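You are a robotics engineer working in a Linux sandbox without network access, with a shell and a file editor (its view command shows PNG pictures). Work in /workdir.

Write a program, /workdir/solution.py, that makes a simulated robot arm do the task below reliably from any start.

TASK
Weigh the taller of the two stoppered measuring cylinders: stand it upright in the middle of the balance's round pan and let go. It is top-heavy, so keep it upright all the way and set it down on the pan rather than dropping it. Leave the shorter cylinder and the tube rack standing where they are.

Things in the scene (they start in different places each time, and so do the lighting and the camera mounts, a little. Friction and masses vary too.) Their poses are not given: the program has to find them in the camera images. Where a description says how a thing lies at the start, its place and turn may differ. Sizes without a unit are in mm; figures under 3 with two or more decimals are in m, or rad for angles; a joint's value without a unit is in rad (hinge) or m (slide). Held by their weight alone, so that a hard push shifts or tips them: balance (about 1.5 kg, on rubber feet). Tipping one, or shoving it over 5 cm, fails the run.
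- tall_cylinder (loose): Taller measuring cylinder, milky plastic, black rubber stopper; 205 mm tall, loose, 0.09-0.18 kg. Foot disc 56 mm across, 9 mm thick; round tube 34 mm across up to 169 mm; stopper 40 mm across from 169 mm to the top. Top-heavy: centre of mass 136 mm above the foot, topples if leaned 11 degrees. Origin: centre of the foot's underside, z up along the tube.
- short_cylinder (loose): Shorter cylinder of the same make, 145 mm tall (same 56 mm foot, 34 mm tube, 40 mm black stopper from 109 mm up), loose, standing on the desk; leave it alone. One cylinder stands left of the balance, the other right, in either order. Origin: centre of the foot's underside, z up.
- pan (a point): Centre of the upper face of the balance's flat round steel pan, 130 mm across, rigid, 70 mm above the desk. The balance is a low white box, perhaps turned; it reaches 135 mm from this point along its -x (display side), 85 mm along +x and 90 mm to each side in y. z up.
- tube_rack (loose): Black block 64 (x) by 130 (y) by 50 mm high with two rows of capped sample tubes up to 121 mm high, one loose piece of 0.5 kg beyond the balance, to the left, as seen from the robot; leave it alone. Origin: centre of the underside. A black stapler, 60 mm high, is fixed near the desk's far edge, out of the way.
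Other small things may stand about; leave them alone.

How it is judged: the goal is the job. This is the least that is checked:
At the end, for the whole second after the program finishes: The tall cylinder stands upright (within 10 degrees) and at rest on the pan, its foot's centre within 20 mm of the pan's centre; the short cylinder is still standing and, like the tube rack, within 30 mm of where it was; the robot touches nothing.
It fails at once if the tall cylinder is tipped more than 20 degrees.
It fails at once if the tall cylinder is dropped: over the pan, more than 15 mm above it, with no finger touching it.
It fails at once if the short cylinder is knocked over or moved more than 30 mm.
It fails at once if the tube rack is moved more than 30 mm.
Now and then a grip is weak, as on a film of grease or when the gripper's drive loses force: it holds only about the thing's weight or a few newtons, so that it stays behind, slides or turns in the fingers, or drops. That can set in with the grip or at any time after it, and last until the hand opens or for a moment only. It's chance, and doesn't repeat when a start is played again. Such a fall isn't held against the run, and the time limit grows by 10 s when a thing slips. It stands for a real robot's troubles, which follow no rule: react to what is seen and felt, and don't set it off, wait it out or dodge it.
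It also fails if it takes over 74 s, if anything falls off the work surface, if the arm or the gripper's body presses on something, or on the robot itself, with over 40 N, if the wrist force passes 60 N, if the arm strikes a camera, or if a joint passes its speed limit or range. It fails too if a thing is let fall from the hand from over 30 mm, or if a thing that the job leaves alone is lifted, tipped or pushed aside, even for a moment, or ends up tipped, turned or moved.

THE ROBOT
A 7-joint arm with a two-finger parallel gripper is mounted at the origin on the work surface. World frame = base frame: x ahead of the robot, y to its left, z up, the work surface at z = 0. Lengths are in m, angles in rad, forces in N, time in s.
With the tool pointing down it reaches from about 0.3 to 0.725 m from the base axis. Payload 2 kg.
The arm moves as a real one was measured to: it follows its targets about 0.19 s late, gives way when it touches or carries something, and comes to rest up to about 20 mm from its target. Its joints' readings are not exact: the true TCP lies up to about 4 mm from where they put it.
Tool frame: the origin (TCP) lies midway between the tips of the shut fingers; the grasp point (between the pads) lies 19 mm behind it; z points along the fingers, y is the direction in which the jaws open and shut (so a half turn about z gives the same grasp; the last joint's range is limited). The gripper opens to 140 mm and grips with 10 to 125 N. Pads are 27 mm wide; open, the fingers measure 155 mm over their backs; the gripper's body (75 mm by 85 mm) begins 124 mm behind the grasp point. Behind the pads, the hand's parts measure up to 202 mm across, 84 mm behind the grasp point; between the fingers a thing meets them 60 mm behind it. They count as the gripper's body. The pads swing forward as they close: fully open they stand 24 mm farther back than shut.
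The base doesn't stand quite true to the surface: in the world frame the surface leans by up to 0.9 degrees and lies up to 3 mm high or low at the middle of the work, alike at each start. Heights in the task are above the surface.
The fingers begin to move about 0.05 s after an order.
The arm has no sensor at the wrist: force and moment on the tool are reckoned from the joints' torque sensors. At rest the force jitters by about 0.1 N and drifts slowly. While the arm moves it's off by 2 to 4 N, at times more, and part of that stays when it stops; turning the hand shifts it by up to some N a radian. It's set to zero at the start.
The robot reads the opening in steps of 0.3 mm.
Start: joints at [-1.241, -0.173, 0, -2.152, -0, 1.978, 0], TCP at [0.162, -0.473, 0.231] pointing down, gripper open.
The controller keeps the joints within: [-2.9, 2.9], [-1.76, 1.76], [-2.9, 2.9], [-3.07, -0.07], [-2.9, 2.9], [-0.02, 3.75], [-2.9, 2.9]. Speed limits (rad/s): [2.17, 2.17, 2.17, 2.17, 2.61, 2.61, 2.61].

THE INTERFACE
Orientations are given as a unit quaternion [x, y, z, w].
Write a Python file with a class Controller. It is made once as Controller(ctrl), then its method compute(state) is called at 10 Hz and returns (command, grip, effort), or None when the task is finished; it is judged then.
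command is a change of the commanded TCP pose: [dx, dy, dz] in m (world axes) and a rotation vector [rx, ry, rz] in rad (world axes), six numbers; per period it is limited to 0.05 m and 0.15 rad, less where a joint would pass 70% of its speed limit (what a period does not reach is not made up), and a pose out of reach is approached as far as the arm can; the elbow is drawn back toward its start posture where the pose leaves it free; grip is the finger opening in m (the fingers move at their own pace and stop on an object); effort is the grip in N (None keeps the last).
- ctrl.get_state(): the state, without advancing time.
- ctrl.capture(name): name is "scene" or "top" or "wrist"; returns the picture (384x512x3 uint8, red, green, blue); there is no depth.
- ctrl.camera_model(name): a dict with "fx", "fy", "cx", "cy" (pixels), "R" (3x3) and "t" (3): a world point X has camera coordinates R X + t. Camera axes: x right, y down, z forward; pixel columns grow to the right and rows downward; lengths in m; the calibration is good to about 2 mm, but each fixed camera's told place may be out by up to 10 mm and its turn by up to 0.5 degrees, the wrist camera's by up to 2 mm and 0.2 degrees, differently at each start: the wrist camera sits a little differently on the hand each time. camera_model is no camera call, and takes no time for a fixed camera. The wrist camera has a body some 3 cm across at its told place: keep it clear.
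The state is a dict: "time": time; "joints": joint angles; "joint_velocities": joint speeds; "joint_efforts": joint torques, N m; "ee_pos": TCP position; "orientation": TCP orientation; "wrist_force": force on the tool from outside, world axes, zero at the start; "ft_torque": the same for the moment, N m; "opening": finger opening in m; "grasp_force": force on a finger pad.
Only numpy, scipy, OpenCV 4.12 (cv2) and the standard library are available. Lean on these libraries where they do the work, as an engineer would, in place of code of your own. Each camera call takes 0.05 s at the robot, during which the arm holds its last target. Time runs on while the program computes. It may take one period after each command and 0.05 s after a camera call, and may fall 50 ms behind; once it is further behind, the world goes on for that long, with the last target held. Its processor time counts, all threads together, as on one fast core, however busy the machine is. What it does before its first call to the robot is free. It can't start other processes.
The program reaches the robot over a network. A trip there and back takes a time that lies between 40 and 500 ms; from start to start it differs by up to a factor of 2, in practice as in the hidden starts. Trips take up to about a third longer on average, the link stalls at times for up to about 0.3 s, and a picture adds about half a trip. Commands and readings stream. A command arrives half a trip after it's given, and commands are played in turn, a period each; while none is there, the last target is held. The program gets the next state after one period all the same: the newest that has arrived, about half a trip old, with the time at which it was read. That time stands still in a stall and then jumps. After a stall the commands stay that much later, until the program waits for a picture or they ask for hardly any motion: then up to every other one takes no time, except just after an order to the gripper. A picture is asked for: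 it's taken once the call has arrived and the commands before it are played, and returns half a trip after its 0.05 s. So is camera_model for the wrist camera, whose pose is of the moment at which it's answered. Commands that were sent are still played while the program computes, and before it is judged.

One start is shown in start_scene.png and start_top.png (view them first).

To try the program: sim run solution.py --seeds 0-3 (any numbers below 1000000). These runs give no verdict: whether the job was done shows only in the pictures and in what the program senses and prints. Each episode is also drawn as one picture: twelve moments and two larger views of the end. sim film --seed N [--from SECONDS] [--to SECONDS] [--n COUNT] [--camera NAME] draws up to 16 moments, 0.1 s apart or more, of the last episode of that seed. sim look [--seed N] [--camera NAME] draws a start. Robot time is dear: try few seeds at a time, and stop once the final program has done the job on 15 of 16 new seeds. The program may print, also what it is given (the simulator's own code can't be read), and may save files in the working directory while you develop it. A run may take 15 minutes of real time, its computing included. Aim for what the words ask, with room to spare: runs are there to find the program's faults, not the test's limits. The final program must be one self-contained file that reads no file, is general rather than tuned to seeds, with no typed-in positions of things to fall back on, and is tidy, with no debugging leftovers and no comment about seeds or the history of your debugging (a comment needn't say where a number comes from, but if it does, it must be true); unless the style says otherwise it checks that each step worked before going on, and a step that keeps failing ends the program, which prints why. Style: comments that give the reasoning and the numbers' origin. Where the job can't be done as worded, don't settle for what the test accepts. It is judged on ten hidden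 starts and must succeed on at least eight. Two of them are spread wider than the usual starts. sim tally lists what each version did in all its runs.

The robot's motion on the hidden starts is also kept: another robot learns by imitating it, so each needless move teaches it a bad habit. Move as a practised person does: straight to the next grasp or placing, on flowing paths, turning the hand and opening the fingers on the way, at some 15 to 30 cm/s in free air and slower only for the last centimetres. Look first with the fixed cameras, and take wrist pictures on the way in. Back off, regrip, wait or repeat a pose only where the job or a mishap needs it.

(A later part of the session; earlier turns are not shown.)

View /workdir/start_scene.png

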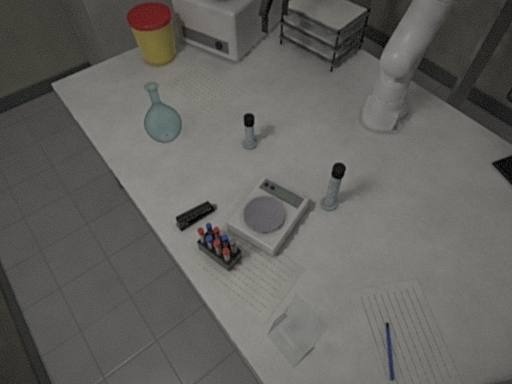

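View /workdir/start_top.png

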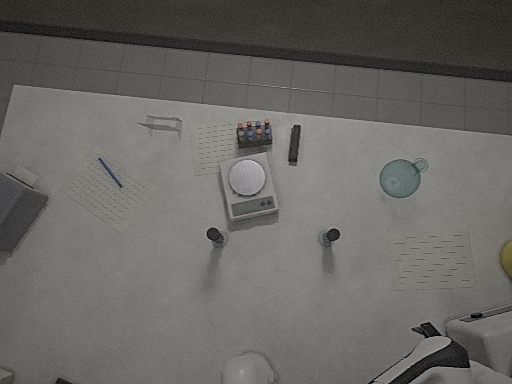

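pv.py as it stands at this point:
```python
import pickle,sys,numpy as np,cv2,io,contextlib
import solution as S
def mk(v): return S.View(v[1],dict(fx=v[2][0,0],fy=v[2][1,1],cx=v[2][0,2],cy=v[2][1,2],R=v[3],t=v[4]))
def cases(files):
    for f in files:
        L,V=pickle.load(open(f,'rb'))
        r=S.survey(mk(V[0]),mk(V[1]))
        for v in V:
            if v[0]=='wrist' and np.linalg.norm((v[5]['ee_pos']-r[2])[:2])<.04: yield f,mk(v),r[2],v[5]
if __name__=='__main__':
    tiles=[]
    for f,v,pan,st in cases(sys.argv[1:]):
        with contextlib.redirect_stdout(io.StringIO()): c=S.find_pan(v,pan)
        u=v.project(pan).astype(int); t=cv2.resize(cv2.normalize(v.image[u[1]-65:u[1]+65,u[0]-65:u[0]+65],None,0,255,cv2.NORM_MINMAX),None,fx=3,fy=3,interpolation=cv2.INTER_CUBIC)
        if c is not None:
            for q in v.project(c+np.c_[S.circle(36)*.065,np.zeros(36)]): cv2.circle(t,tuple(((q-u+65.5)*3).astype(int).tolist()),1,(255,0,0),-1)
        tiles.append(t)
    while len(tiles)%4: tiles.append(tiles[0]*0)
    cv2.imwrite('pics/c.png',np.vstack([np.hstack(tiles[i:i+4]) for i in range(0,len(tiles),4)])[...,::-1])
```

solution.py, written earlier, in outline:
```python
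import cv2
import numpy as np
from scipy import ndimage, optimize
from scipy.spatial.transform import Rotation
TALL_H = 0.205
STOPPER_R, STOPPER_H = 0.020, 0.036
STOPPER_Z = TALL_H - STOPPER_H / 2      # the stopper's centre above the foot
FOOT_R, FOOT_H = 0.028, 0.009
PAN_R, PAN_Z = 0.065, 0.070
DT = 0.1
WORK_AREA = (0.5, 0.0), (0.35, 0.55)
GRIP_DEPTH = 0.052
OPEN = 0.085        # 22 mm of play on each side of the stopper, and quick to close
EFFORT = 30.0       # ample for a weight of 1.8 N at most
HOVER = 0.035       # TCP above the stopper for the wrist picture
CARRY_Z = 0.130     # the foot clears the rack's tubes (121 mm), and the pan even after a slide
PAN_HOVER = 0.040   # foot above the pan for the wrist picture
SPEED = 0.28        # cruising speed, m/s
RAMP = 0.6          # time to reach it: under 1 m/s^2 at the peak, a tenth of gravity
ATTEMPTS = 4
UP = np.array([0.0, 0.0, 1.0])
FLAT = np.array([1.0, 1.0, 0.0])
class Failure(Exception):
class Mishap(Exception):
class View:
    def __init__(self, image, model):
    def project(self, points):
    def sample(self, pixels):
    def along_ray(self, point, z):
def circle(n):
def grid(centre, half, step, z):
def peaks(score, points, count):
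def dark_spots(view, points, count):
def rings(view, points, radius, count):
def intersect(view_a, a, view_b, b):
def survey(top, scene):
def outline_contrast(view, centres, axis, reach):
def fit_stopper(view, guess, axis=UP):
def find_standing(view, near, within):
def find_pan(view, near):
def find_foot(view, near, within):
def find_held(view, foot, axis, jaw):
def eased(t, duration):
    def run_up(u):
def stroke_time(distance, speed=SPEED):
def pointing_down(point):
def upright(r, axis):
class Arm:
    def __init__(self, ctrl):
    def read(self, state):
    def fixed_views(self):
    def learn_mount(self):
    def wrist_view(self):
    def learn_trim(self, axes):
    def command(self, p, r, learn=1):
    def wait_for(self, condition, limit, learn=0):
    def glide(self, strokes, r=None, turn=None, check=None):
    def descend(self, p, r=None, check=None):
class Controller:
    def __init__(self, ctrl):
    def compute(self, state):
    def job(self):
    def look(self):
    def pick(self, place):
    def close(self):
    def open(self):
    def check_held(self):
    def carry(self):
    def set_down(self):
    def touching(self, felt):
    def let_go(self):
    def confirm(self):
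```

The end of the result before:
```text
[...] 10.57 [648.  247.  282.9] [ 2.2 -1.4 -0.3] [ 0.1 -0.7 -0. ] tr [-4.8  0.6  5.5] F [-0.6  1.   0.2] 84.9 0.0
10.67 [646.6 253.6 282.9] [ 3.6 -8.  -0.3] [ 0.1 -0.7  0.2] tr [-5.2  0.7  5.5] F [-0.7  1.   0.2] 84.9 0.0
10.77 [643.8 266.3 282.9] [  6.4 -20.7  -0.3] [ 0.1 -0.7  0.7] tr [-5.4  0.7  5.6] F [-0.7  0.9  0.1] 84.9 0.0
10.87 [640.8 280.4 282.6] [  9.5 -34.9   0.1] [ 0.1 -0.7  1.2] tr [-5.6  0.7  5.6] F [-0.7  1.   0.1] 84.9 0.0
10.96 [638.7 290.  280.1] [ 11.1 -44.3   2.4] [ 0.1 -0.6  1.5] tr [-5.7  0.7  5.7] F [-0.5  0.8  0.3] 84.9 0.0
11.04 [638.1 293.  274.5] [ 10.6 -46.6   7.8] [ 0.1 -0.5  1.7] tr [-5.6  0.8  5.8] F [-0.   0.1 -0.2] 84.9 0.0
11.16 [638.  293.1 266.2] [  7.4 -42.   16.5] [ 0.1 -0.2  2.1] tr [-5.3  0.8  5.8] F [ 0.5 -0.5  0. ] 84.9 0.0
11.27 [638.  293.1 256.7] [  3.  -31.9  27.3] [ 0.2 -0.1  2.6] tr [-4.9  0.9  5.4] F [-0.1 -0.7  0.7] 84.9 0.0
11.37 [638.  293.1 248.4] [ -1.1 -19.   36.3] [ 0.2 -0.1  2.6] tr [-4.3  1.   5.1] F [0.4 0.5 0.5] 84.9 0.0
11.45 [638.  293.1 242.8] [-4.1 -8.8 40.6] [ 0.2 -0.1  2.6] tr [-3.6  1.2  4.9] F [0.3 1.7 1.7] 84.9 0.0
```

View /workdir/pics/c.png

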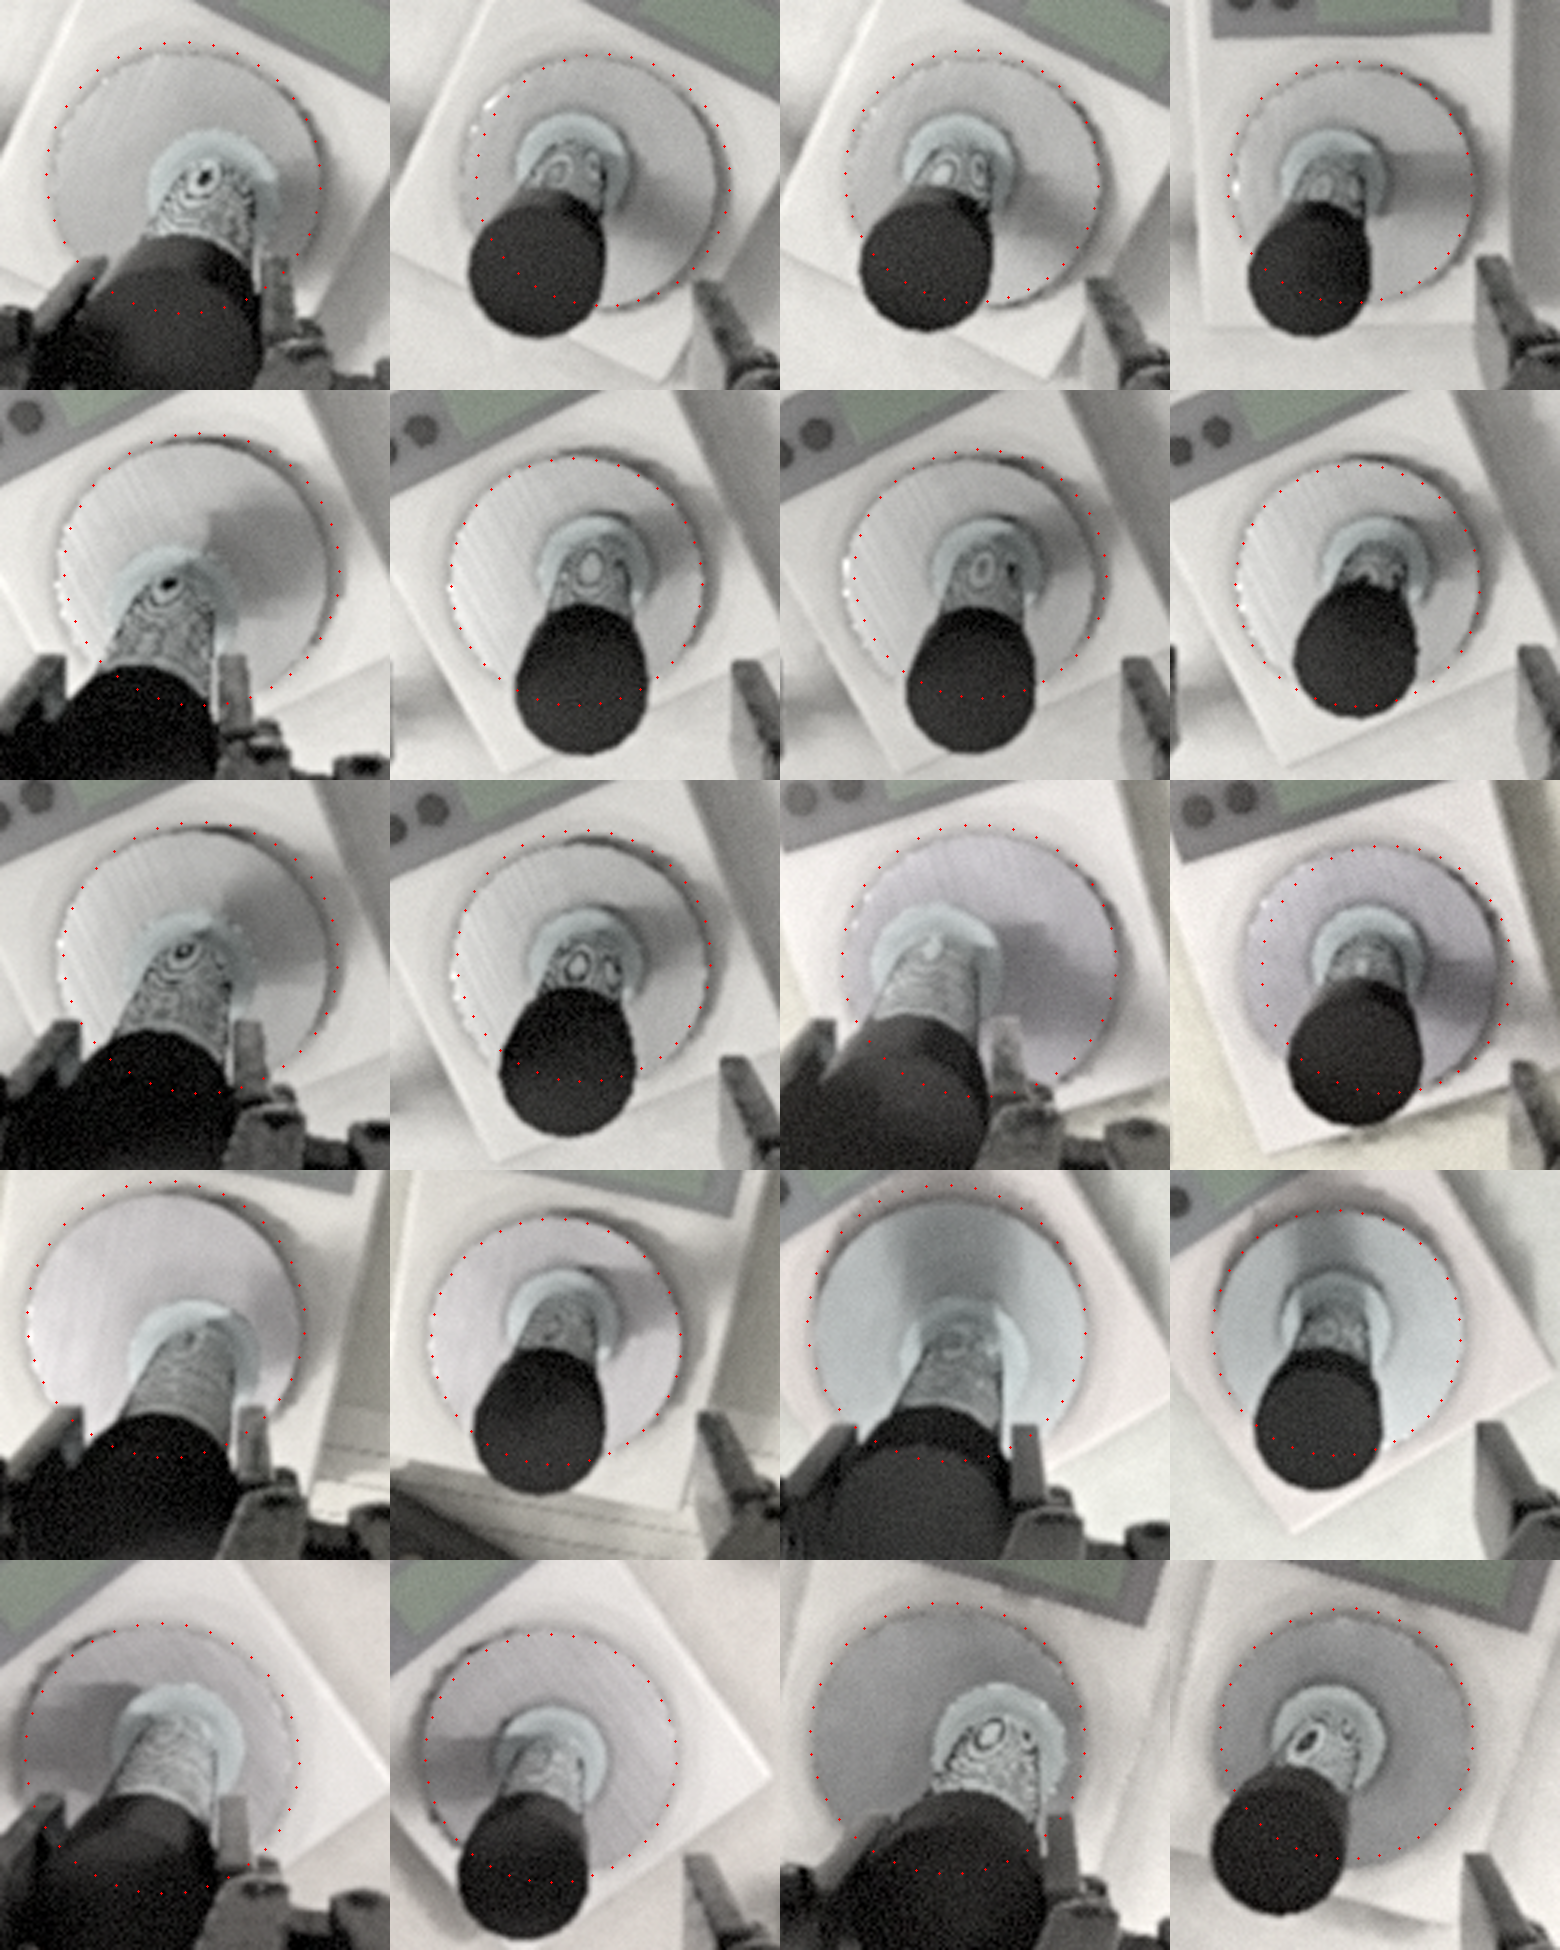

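```bash
cd /workdir; cat > fc.py <<'E'
import glob,sys,numpy as np,cv2,io,contextlib,time
from scipy import ndimage
import solution as S
from pv import cases
def fit_circle(view, near, radius, reach, dbg=False):
    step=0.001
    pts=S.grid(near,(radius+reach+0.004,)*2,step,near[2])
    flat=cv2.remap(view.image,view.project(pts).astype(np.float32),None,cv2.INTER_LINEAR)
    flat=cv2.GaussianBlur(np.log(flat.astype(np.float32)+10),(0,0),SIG)
    # grey and two colour differences
    ch=flat@np.float32([[1/3,CW*.7,CW*.4],[1/3,0,-CW*.8],[1/3,-CW*.7,CW*.4]])
    gx,gy=cv2.Sobel(ch,-1,0,1)/8,cv2.Sobel(ch,-1,1,0)/8
    k=np.argmax(gx**2+gy**2,2)[...,None]
    gx,gy=np.take_along_axis(gx,k,2)[...,0],np.take_along_axis(gy,k,2)[...,0]
    thin=cv2.Canny((gy*1e4).astype(np.int16),(gx*1e4).astype(np.int16),40,40,L2gradient=True)>0
    norm=(gx**2+gy**2+M0**2)
    n=int(radius/step)+4
    kx,ky=np.mgrid[-n:n+1,-n:n+1]
    ring=np.exp(-0.5*((np.hypot(kx,ky)-radius/step)/1.0)**2)/(2*np.pi*radius/step)
    g=(gx+1j*gy); mag2=abs(g)**2; u=g/(abs(g)+1e-9); w=thin*mag2/norm
    a=np.arctan2(ky,kx)
    score=0
    for m,c in HARM:
        e=w*u**m
        score=score+c*(cv2.filter2D(e.real.astype(np.float32),-1,ring*np.cos(m*a))+cv2.filter2D(e.imag.astype(np.float32),-1,ring*np.sin(m*a)))
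    r=S.peaks(score[n:-n,n:-n],pts[n:-n,n:-n],2)
    return r
SIG=1.0;CW=1.5;M0=0.02;HARM=((2,.5),(4,.3),(6,.2))
if __name__=='__main__':
  np.set_printoptions(precision=1,suppress=True)
  C=list(cases(sorted(glob.glob('logs/r*'))[2:]))
  tiles=[];last={};D=[]
  for f,v,pan,st in C:
    t=time.time();r=fit_circle(v,pan,.065,.035);t=time.time()-t
    c=r[0][1]
    held=st['opening']<.05
    Rm=S.Rotation.from_quat(st['orientation'])
    guess=st['ee_pos']+Rm.apply([0,0,.153-.009]) if held else np.r_[c[:2],.079]
    q=fit_circle(v,guess,.028,.02)
    print(f[-9:],held,'%.2f %.2f %.3f'%(r[0][0],r[1][0],t),(c-last.get(f,c))[:2]*1000,'foot %.2f %.2f'%(q[0][0],q[1][0]),Rm.inv().apply(q[0][1]-guess)[:2]*1000); last[f]=c
    u=v.project(pan).astype(int); t=cv2.resize(cv2.normalize(v.image[u[1]-65:u[1]+65,u[0]-65:u[0]+65],None,0,255,cv2.NORM_MINMAX),None,fx=2,fy=2,interpolation=cv2.INTER_CUBIC)
    for cc,rr,n in((c,.065,36),(q[0][1],.028,16)):
      for p in v.project(cc+np.c_[S.circle(n)*rr,np.zeros(n)]): cv2.circle(t,tuple(((p-u+65.5)*2).astype(int).tolist()),1,(255,0,0),-1)
    tiles.append(t)
  while len(tiles)%7: tiles.append(tiles[0]*0)
  cv2.imwrite('pics/c.png',np.vstack([np.hstack(tiles[i:i+7]) for i in range(0,len(tiles),7)])[...,::-1])
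E
python3 fc.py
```

View /workdir/pics/c.png

```text
_6568.pkl True 0.34 0.29 0.022 [0. 0.] foot 0.36 0.15 [-2.4 -2.1]
_6568.pkl False 0.31 0.12 0.021 [-4. -6.] foot 0.57 0.19 [ 3.7 -6.1]
_6569.pkl True 0.33 0.13 0.021 [0. 0.] foot 0.37 0.20 [-1.4 -4. ]
_6569.pkl False 0.27 0.14 0.020 [-2.  0.] foot 0.53 0.08 [-0.6 -5.8]
_6570.pkl True 0.29 0.12 0.020 [0. 0.] foot 0.44 0.23 [ 0. -0.]
_6570.pkl False 0.28 0.28 0.021 [-8. -6.] foot 0.55 0.18 [ 1.6 -9.1]
_6573.pkl True 0.40 0.11 0.021 [0. 0.] foot 0.58 0.20 [-1.8  0.9]
_6573.pkl False 0.43 0.15 0.021 [ 4. -1.] foot 0.65 0.16 [-4.5 -0.1]
_7506.pkl True 0.35 0.11 0.021 [0. 0.] foot 0.30 0.17 [-5.8 -1.7]
_7506.pkl False 0.24 0.12 0.021 [0. 4.] foot 0.49 0.25 [-2.4  4.5]
_7509.pkl True 0.27 0.11 0.021 [0. 0.] foot 0.35 0.15 [-1.9  0.5]
_7509.pkl False 0.32 0.30 0.020 [ 3. -4.] foot 0.56 0.12 [-1.4  2.5]
12226.pkl True 0.32 0.14 0.020 [0. 0.] foot 0.26 0.16 [-0.   2.2]
12226.pkl False 0.28 0.23 0.020 [ 4. -1.] foot 0.44 0.22 [-8.5  0.7]
12228.pkl True 0.33 0.30 0.021 [0. 0.] foot 0.32 0.15 [-4.1  0.2]
12228.pkl False 0.31 0.30 0.021 [-2.  0.] foot 0.51 0.14 [-0.9  7.6]
12229.pkl True 0.40 0.10 0.021 [0. 0.] foot 0.16 0.15 [  2.9 -21.7]
12229.pkl False 0.50 0.12 0.021 [-6.  0.] foot 0.46 0.26 [-2.9 -2.9]
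12230.pkl True 0.31 0.29 0.022 [0. 0.] foot 0.19 0.17 [-4.3 -1. ]
12230.pkl False 0.41 0.19 0.022 [-3. -1.] foot 0.37 0.24 [-0.1 -1.4]
13041.pkl True 0.32 0.21 0.021 [0. 0.] foot 0.37 0.12 [-1.3 -0.6]
13041.pkl False 0.31 0.24 0.021 [ 0. -4.] foot 0.55 0.11 [-0.7 -1.9]
13087.pkl True 0.29 0.12 0.021 [0. 0.] foot 0.35 0.20 [-7.2  0.9]
13087.pkl False 0.37 0.29 0.021 [-1.  1.] foot 0.57 0.15 [-6.3 -0.9]
13092.pkl True 0.38 0.15 0.021 [0. 0.] foot 0.44 0.18 [-3.6 -0.1]
13092.pkl False 0.30 0.14 0.020 [-4.  0.] foot 0.58 0.07 [0.1 8.6]
13182.pkl True 0.38 0.10 0.020 [0. 0.] foot 0.20 0.11 [-5.7 -1.4]
13182.pkl False 0.43 0.26 0.021 [-4.  1.] foot 0.44 0.33 [-6.   0.9]
14025.pkl True 0.39 0.16 0.021 [0. 0.] foot 0.25 0.17 [ 1.3 -0.5]
14025.pkl False 0.45 0.35 0.021 [3. 3.] foot 0.42 0.20 [-11.3  -4.1]
14269.pkl True 0.33 0.13 0.021 [0. 0.] foot 0.19 0.13 [ 0.5 -0.9]
14269.pkl False 0.30 0.29 0.021 [-4.  0.] foot 0.54 0.13 [-3.6  4.9]
14272.pkl True 0.36 0.12 0.021 [0. 0.] foot 0.25 0.13 [-2.8  0.1]
14272.pkl False 0.38 0.32 0.021 [-3.  5.] foot 0.48 0.12 [-10.4   6.7]
14272.pkl False 0.33 0.26 0.021 [ 1. -3.] foot 0.41 0.14 [-8.3  5.9]
14272.pkl False 0.36 0.31 0.021 [-3. -3.] foot 0.35 0.16 [-2.8  8.8]
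14272.pkl True 0.39 0.14 0.020 [-1.  5.] foot 0.13 0.12 [ 1.6 -2.3]
14272.pkl False 0.48 0.27 0.020 [3. 0.] foot 0.37 0.21 [-7.9 -9.7]
14272.pkl False 0.37 0.28 0.020 [2. 0.] foot 0.32 0.29 [ -8.1 -10.7]
14272.pkl False 0.34 0.29 0.020 [-1.  0.] foot 0.29 0.27 [-8.5 -9.9]
14272.pkl True 0.37 0.14 0.021 [-3.  0.] foot 0.15 0.13 [14.4 -5.9]
14272.pkl False 0.44 0.30 0.021 [2. 1.] foot 0.34 0.15 [-5.5 -3.3]
14318.pkl True 0.32 0.13 0.021 [0. 0.] foot 0.43 0.16 [-1.7 -2.5]
14318.pkl False 0.25 0.17 0.021 [ 1. -1.] foot 0.64 0.12 [-2.  -4.7]
```

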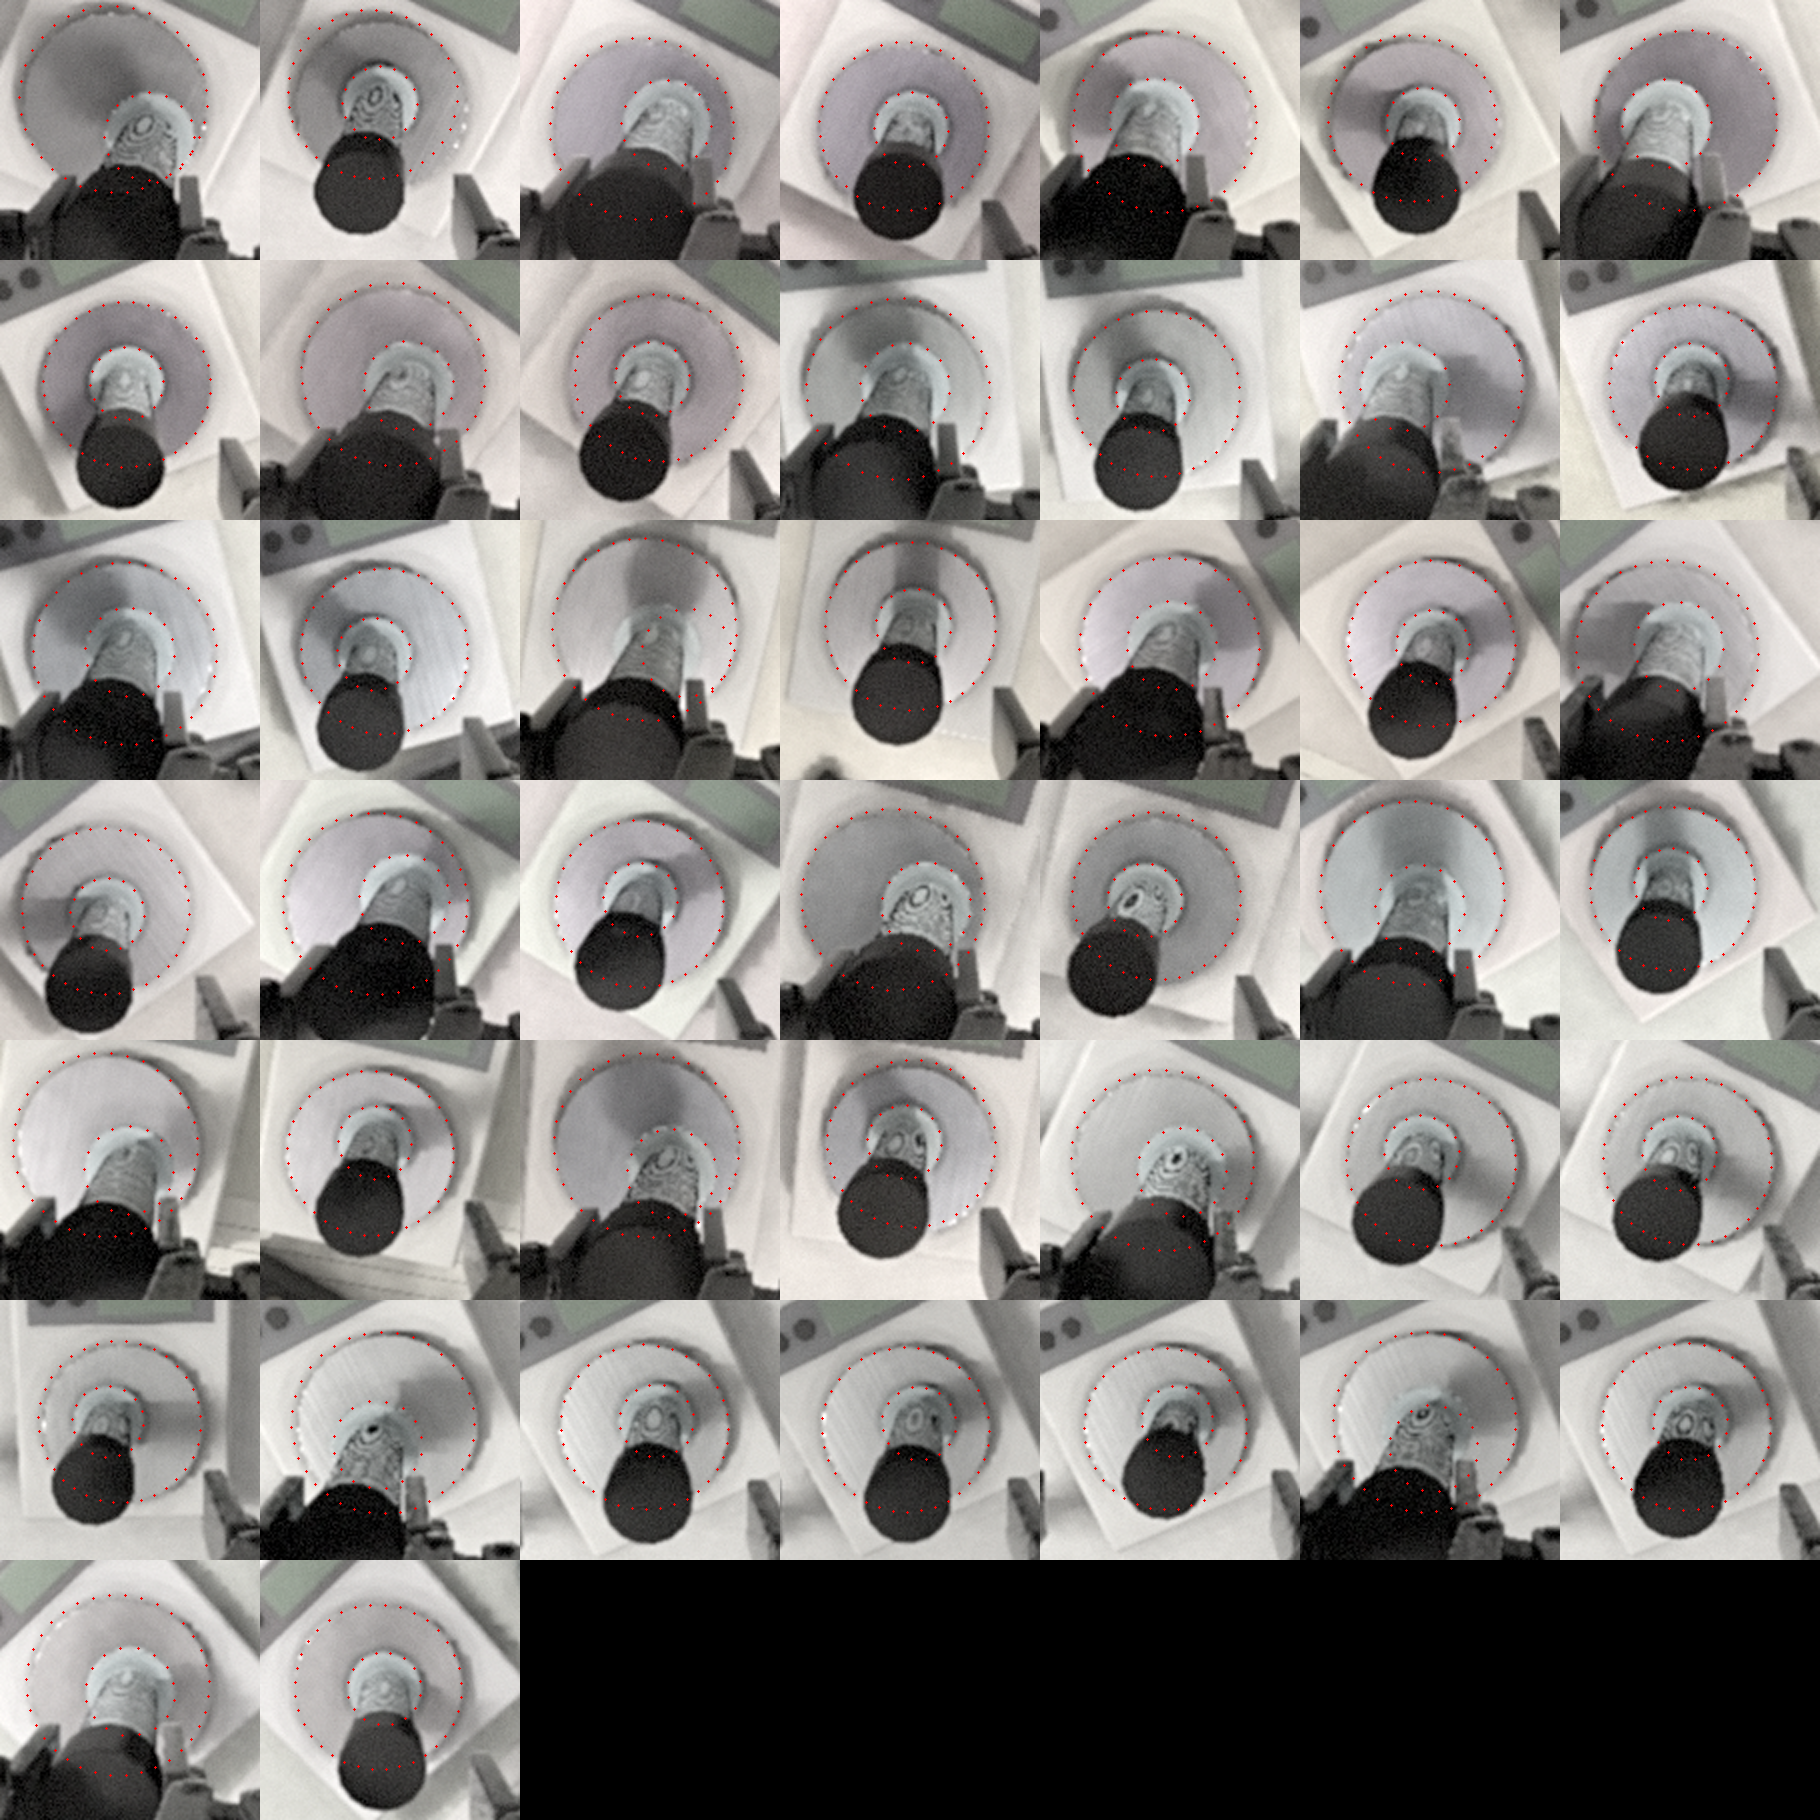

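```bash
cd /workdir; cat > fc2.py <<'E'
import fc,glob,numpy as np
from pv import cases
np.set_printoptions(precision=2,suppress=True,linewidth=200)
C=list(cases(sorted(glob.glob('logs/r*'))[2:]))
rs=np.arange(.061,.0695,.001); print(rs*1000)
A=[]
for f,v,pan,st in C:
    R=[fc.fit_circle(v,pan,r,.035) for r in rs]; s=np.array([r[0][0] for r in R]); A.append(s)
    print(f[-9:],int(st['opening']<.05),s,(R[np.argmax(s)][0][1]-pan)[:2]*1000,(R[2][0][1]-pan)[:2]*1000)
print(np.mean(A,0))
E
python3 fc2.py
```

```text
[61. 62. 63. 64. 65. 66. 67. 68. 69.]
_6568.pkl 1 [0.3  0.33 0.36 0.36 0.34 0.31 0.28 0.26 0.25] [-17. -26.] [-17. -26.]
_6568.pkl 0 [0.25 0.26 0.3  0.31 0.31 0.28 0.3  0.27 0.27] [-19. -27.] [-20. -28.]
_6569.pkl 1 [0.24 0.26 0.28 0.32 0.33 0.28 0.24 0.25 0.25] [ 2. -6.] [-1. -6.]
_6569.pkl 0 [0.19 0.2  0.22 0.25 0.27 0.32 0.33 0.34 0.36] [ 5. -4.] [-3. -6.]
_6570.pkl 1 [0.26 0.26 0.28 0.28 0.29 0.3  0.33 0.35 0.33] [-7. -6.] [-14.  -6.]
_6570.pkl 0 [0.24 0.26 0.26 0.28 0.28 0.29 0.35 0.32 0.29] [-8. -6.] [-17.  -7.]
_6573.pkl 1 [0.25 0.3  0.38 0.39 0.4  0.39 0.31 0.3  0.28] [-8. -1.] [-9.  3.]
_6573.pkl 0 [0.24 0.25 0.26 0.33 0.43 0.44 0.44 0.42 0.37] [-4. -5.] [-4.  1.]
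_7506.pkl 1 [0.24 0.25 0.26 0.3  0.35 0.37 0.42 0.4  0.36] [-8. -2.] [-14.  -1.]
_7506.pkl 0 [0.22 0.21 0.22 0.23 0.24 0.29 0.33 0.36 0.43] [-8. -1.] [-15.   0.]
_7509.pkl 1 [0.26 0.28 0.29 0.3  0.27 0.32 0.29 0.29 0.27] [  2. -11.] [-6. -9.]
_7509.pkl 0 [0.24 0.24 0.27 0.29 0.32 0.32 0.4  0.38 0.29] [  2. -11.] [ -3. -13.]
12226.pkl 1 [0.25 0.25 0.25 0.25 0.32 0.35 0.28 0.32 0.35] [-4.  2.] [-1.  4.]
12226.pkl 0 [0.21 0.23 0.24 0.27 0.28 0.26 0.34 0.35 0.31] [-4.  0.] [0. 4.]
12228.pkl 1 [0.28 0.28 0.31 0.31 0.33 0.33 0.31 0.34 0.34] [ 1. -9.] [ -7. -12.]
12228.pkl 0 [0.23 0.25 0.27 0.29 0.31 0.3  0.39 0.33 0.34] [ 2. -4.] [-2. -7.]
12229.pkl 1 [0.28 0.37 0.45 0.41 0.4  0.38 0.37 0.39 0.32] [-12. -10.] [-12. -10.]
12229.pkl 0 [0.26 0.28 0.37 0.52 0.5  0.41 0.41 0.38 0.41] [-16. -11.] [-17. -11.]
12230.pkl 1 [0.26 0.3  0.36 0.38 0.31 0.35 0.34 0.31 0.34] [-3. -2.] [-4. -2.]
12230.pkl 0 [0.27 0.29 0.33 0.37 0.41 0.39 0.35 0.42 0.34] [-1. -5.] [-6. -3.]
13041.pkl 1 [0.21 0.21 0.23 0.28 0.32 0.33 0.3  0.36 0.34] [ -4. -20.] [ -8. -16.]
13041.pkl 0 [0.21 0.23 0.23 0.27 0.31 0.32 0.38 0.35 0.35] [ -7. -16.] [-13. -17.]
13087.pkl 1 [0.25 0.28 0.28 0.29 0.29 0.37 0.32 0.34 0.36] [  3. -12.] [-5. -9.]
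13087.pkl 0 [0.24 0.27 0.31 0.36 0.37 0.34 0.41 0.47 0.36] [  4. -13.] [ -1. -10.]
13092.pkl 1 [0.24 0.26 0.28 0.32 0.38 0.44 0.38 0.31 0.28] [  3. -15.] [ -1. -15.]
13092.pkl 0 [0.21 0.22 0.24 0.26 0.3  0.33 0.46 0.53 0.41] [  1. -14.] [ -5. -15.]
13182.pkl 1 [0.3  0.37 0.45 0.43 0.38 0.4  0.39 0.43 0.38] [-18.  -8.] [-18.  -8.]
13182.pkl 0 [0.28 0.32 0.39 0.5  0.43 0.37 0.38 0.38 0.39] [-20.  -8.] [-22.  -8.]
14025.pkl 1 [0.36 0.42 0.45 0.43 0.39 0.42 0.38 0.4  0.38] [ -9. -21.] [ -9. -21.]
14025.pkl 0 [0.29 0.32 0.39 0.43 0.45 0.4  0.41 0.42 0.36] [ -5. -21.] [ -7. -20.]
14269.pkl 1 [0.28 0.31 0.33 0.32 0.33 0.39 0.38 0.35 0.31] [-13.  -9.] [-13. -14.]
14269.pkl 0 [0.22 0.24 0.25 0.27 0.3  0.31 0.31 0.35 0.35] [-13.  -9.] [-21. -10.]
14272.pkl 1 [0.22 0.24 0.26 0.34 0.36 0.3  0.36 0.36 0.3 ] [ 0. -6.] [ -2. -10.]
14272.pkl 0 [0.29 0.32 0.37 0.41 0.38 0.38 0.45 0.4  0.37] [-4. -6.] [-5. -2.]
14272.pkl 0 [0.29 0.3  0.34 0.32 0.33 0.41 0.34 0.34 0.34] [-2. -8.] [-3. -4.]
14272.pkl 0 [0.33 0.36 0.39 0.35 0.36 0.43 0.37 0.37 0.35] [ -4. -10.] [-4. -7.]
14272.pkl 1 [0.34 0.4  0.42 0.41 0.39 0.45 0.38 0.35 0.34] [-5. -5.] [-5. -2.]
14272.pkl 0 [0.26 0.3  0.34 0.43 0.48 0.4  0.39 0.4  0.36] [-3. -5.] [-5. -4.]
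14272.pkl 0 [0.3  0.33 0.41 0.45 0.37 0.4  0.4  0.32 0.33] [-2. -4.] [-3. -4.]
14272.pkl 0 [0.33 0.36 0.45 0.43 0.34 0.43 0.4  0.41 0.37] [-5. -4.] [-5. -4.]
14272.pkl 1 [0.31 0.37 0.44 0.41 0.37 0.4  0.36 0.36 0.34] [-5. -2.] [-5. -2.]
14272.pkl 0 [0.29 0.34 0.37 0.45 0.44 0.37 0.43 0.41 0.33] [-4. -4.] [-5. -3.]
14318.pkl 1 [0.2  0.21 0.22 0.26 0.32 0.34 0.32 0.38 0.34] [-5. -5.] [-3.  1.]
14318.pkl 0 [0.22 0.23 0.25 0.26 0.25 0.31 0.4  0.36 0.32] [-10.  -8.] [-6. -5.]
[0.26 0.29 0.32 0.34 0.35 0.36 0.36 0.36 0.34]
```

```bash
cd /workdir; cat > fc3.py <<'E'
import fc,glob,numpy as np,io,contextlib,itertools,cv2
import solution as S
from pv import cases
np.set_printoptions(precision=2,suppress=True,linewidth=200)
C=list(cases(sorted(glob.glob('logs/r*'))[2:]))
with contextlib.redirect_stdout(io.StringIO()): G=[S.find_pan(v,pan) for f,v,pan,st in C]
def ref(v,g,r,w,sc,a):
    c=S.grid(g,(.012,.012),.001,.07).reshape(-1,1,3); d=np.c_[S.circle(72),np.zeros(72)]
    i,m,o=(v.sample(v.project(c+k*d)) for k in (r-w,r,r+w))
    s=(np.tanh((o-m)/sc)+a*np.tanh((i-m)/sc)).mean(1); k=np.argmax(s); return s[k],c[k,0]
def ev(P):
    D={}
    for (f,*_),p in zip(C,P): D.setdefault(f,[]).append(p[:2])
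    e=np.array([d[1]-d[0] for d in D.values()])*1000; return e.mean(0),e.std(0),np.abs(e).max()
print('old',ev(G))
for r,w,sc,a in itertools.product((.064,.065,.066),(.003,.004),(.1,.25),(0,.5,1)):
    R=[ref(v,g,r,w,sc,a) for (f,v,pan,st),g in zip(C,G)]
    print(r,w,sc,a,'%.2f %.2f'%(np.mean([x[0] for x in R]),min(x[0] for x in R)),ev([x[1] for x in R]))
tiles=[]
for (f,v,pan,st),g in zip(C,G):
    c=ref(v,g,.065,.004,.25,1)[1]
    u=v.project(pan).astype(int); t=cv2.resize(cv2.normalize(v.image[u[1]-65:u[1]+65,u[0]-65:u[0]+65],None,0,255,cv2.NORM_MINMAX),None,fx=2,fy=2,interpolation=cv2.INTER_CUBIC)
    for p in v.project(c+np.c_[S.circle(24)*.065,np.zeros(24)]): cv2.circle(t,tuple(((p-u+65.5)*2).astype(int).tolist()),1,(255,0,0),-1)
    tiles.append(t)
cv2.imwrite('pics/c.png',np.vstack([np.hstack(tiles[i:i+7]) for i in range(0,42,7)])[...,::-1])
E
python3 fc3.py
```

View /workdir/pics/c.png

```text
old (array([0.17, 0.17]), array([4.63, 3.77]), np.float64(10.500000000000009))
0.064 0.003 0.1 0 0.45 0.31 (array([-2.39, -0.44]), array([2.64, 3.9 ]), np.float64(9.500000000000009))
0.064 0.003 0.1 0.5 0.49 0.36 (array([-1.78, -0.28]), array([2.42, 2.59]), np.float64(7.500000000000007))
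0.064 0.003 0.1 1 0.62 0.29 (array([-1.94, -0.39]), array([2.48, 2.44]), np.float64(6.500000000000061))
0.064 0.003 0.25 0 0.27 0.17 (array([-2., -0.]), array([2.55, 3.98]), np.float64(9.500000000000009))
0.064 0.003 0.25 0.5 0.29 0.17 (array([-1.72, -0.22]), array([2.5 , 2.57]), np.float64(7.500000000000007))
0.064 0.003 0.25 1 0.37 0.14 (array([-1.5 , -0.17]), array([2.41, 2.43]), np.float64(6.500000000000005))
0.064 0.004 0.1 0 0.50 0.30 (array([-2.28, -0.61]), array([3.27, 4.16]), np.float64(9.500000000000009))
0.064 0.004 0.1 0.5 0.60 0.43 (array([-2.11, -0.17]), array([2.32, 2.59]), np.float64(7.500000000000007))
0.064 0.004 0.1 1 0.75 0.38 (array([-2.  , -0.17]), array([2.26, 2.38]), np.float64(6.500000000000005))
0.064 0.004 0.25 0 0.33 0.20 (array([-2.33, -0.56]), array([3.06, 3.84]), np.float64(9.000000000000007))
0.064 0.004 0.25 0.5 0.39 0.24 (array([-1.83, -0.28]), array([2.42, 2.67]), np.float64(7.500000000000007))
0.064 0.004 0.25 1 0.48 0.20 (array([-1.61, -0.39]), array([2.42, 2.45]), np.float64(6.500000000000061))
0.065 0.003 0.1 0 0.47 0.31 (array([-2.56, -0.44]), array([3.84, 3.87]), np.float64(11.500000000000066))
0.065 0.003 0.1 0.5 0.55 0.36 (array([-2.11, -0.39]), array([2.76, 2.13]), np.float64(6.500000000000061))
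0.065 0.003 0.1 1 0.68 0.28 (array([-1.94, -0.5 ]), array([2.58, 2.11]), np.float64(6.000000000000005))
0.065 0.003 0.25 0 0.29 0.19 (array([-2.39,  0.06]), array([3.16, 3.3 ]), np.float64(9.000000000000007))
0.065 0.003 0.25 0.5 0.32 0.16 (array([-1.89, -0.28]), array([2.48, 2.32]), np.float64(6.500000000000005))
0.065 0.003 0.25 1 0.39 0.12 (array([-1.89, -0.56]), array([2.41, 2.01]), np.float64(5.50000000000006))
0.065 0.004 0.1 0 0.54 0.36 (array([-3.06,  0.22]), array([3.23, 3.32]), np.float64(8.500000000000007))
0.065 0.004 0.1 0.5 0.67 0.43 (array([-2.17, -0.28]), array([2.49, 2.07]), np.float64(6.000000000000005))
0.065 0.004 0.1 1 0.83 0.33 (array([-2.06, -0.44]), array([2.44, 1.82]), np.float64(7.000000000000006))
0.065 0.004 0.25 0 0.35 0.23 (array([-2.67,  0.11]), array([2.85, 3.36]), np.float64(8.500000000000007))
0.065 0.004 0.25 0.5 0.42 0.21 (array([-2.  , -0.28]), array([2.47, 2.14]), np.float64(6.000000000000005))
0.065 0.004 0.25 1 0.52 0.16 (array([-1.94, -0.44]), array([2.31, 1.93]), np.float64(5.50000000000006))
0.066 0.003 0.1 0 0.52 0.38 (array([-3.39,  0.39]), array([3.16, 3.25]), np.float64(8.000000000000007))
0.066 0.003 0.1 0.5 0.60 0.31 (array([-2.22, -0.44]), array([2.36, 1.87]), np.float64(7.000000000000006))
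0.066 0.003 0.1 1 0.72 0.20 (array([-2.  , -0.72]), array([2.4 , 1.87]), np.float64(6.000000000000005))
0.066 0.003 0.25 0 0.31 0.21 (array([-2.83,  0.22]), array([2.81, 2.95]), np.float64(6.500000000000005))
0.066 0.003 0.25 0.5 0.34 0.15 (array([-2.  , -0.78]), array([2.01, 1.77]), np.float64(6.000000000000005))
0.066 0.003 0.25 1 0.41 0.10 (array([-2.06, -0.83]), array([2.45, 1.91]), np.float64(6.000000000000005))
0.066 0.004 0.1 0 0.59 0.46 (array([-2.61, -0.28]), array([1.92, 2.62]), np.float64(7.000000000000006))
0.066 0.004 0.1 0.5 0.72 0.37 (array([-2.22, -0.5 ]), array([2.29, 1.91]), np.float64(7.000000000000006))
0.066 0.004 0.1 1 0.87 0.25 (array([-1.94, -0.61]), array([2.21, 2.05]), np.float64(6.000000000000005))
0.066 0.004 0.25 0 0.37 0.26 (array([-2.72, -0.44]), array([2.18, 2.57]), np.float64(6.000000000000005))
0.066 0.004 0.25 0.5 0.45 0.19 (array([-2.06, -0.56]), array([2.09, 1.73]), np.float64(6.000000000000005))
0.066 0.004 0.25 1 0.54 0.13 (array([-2.06, -0.67]), array([2.44, 1.79]), np.float64(7.000000000000006))
```

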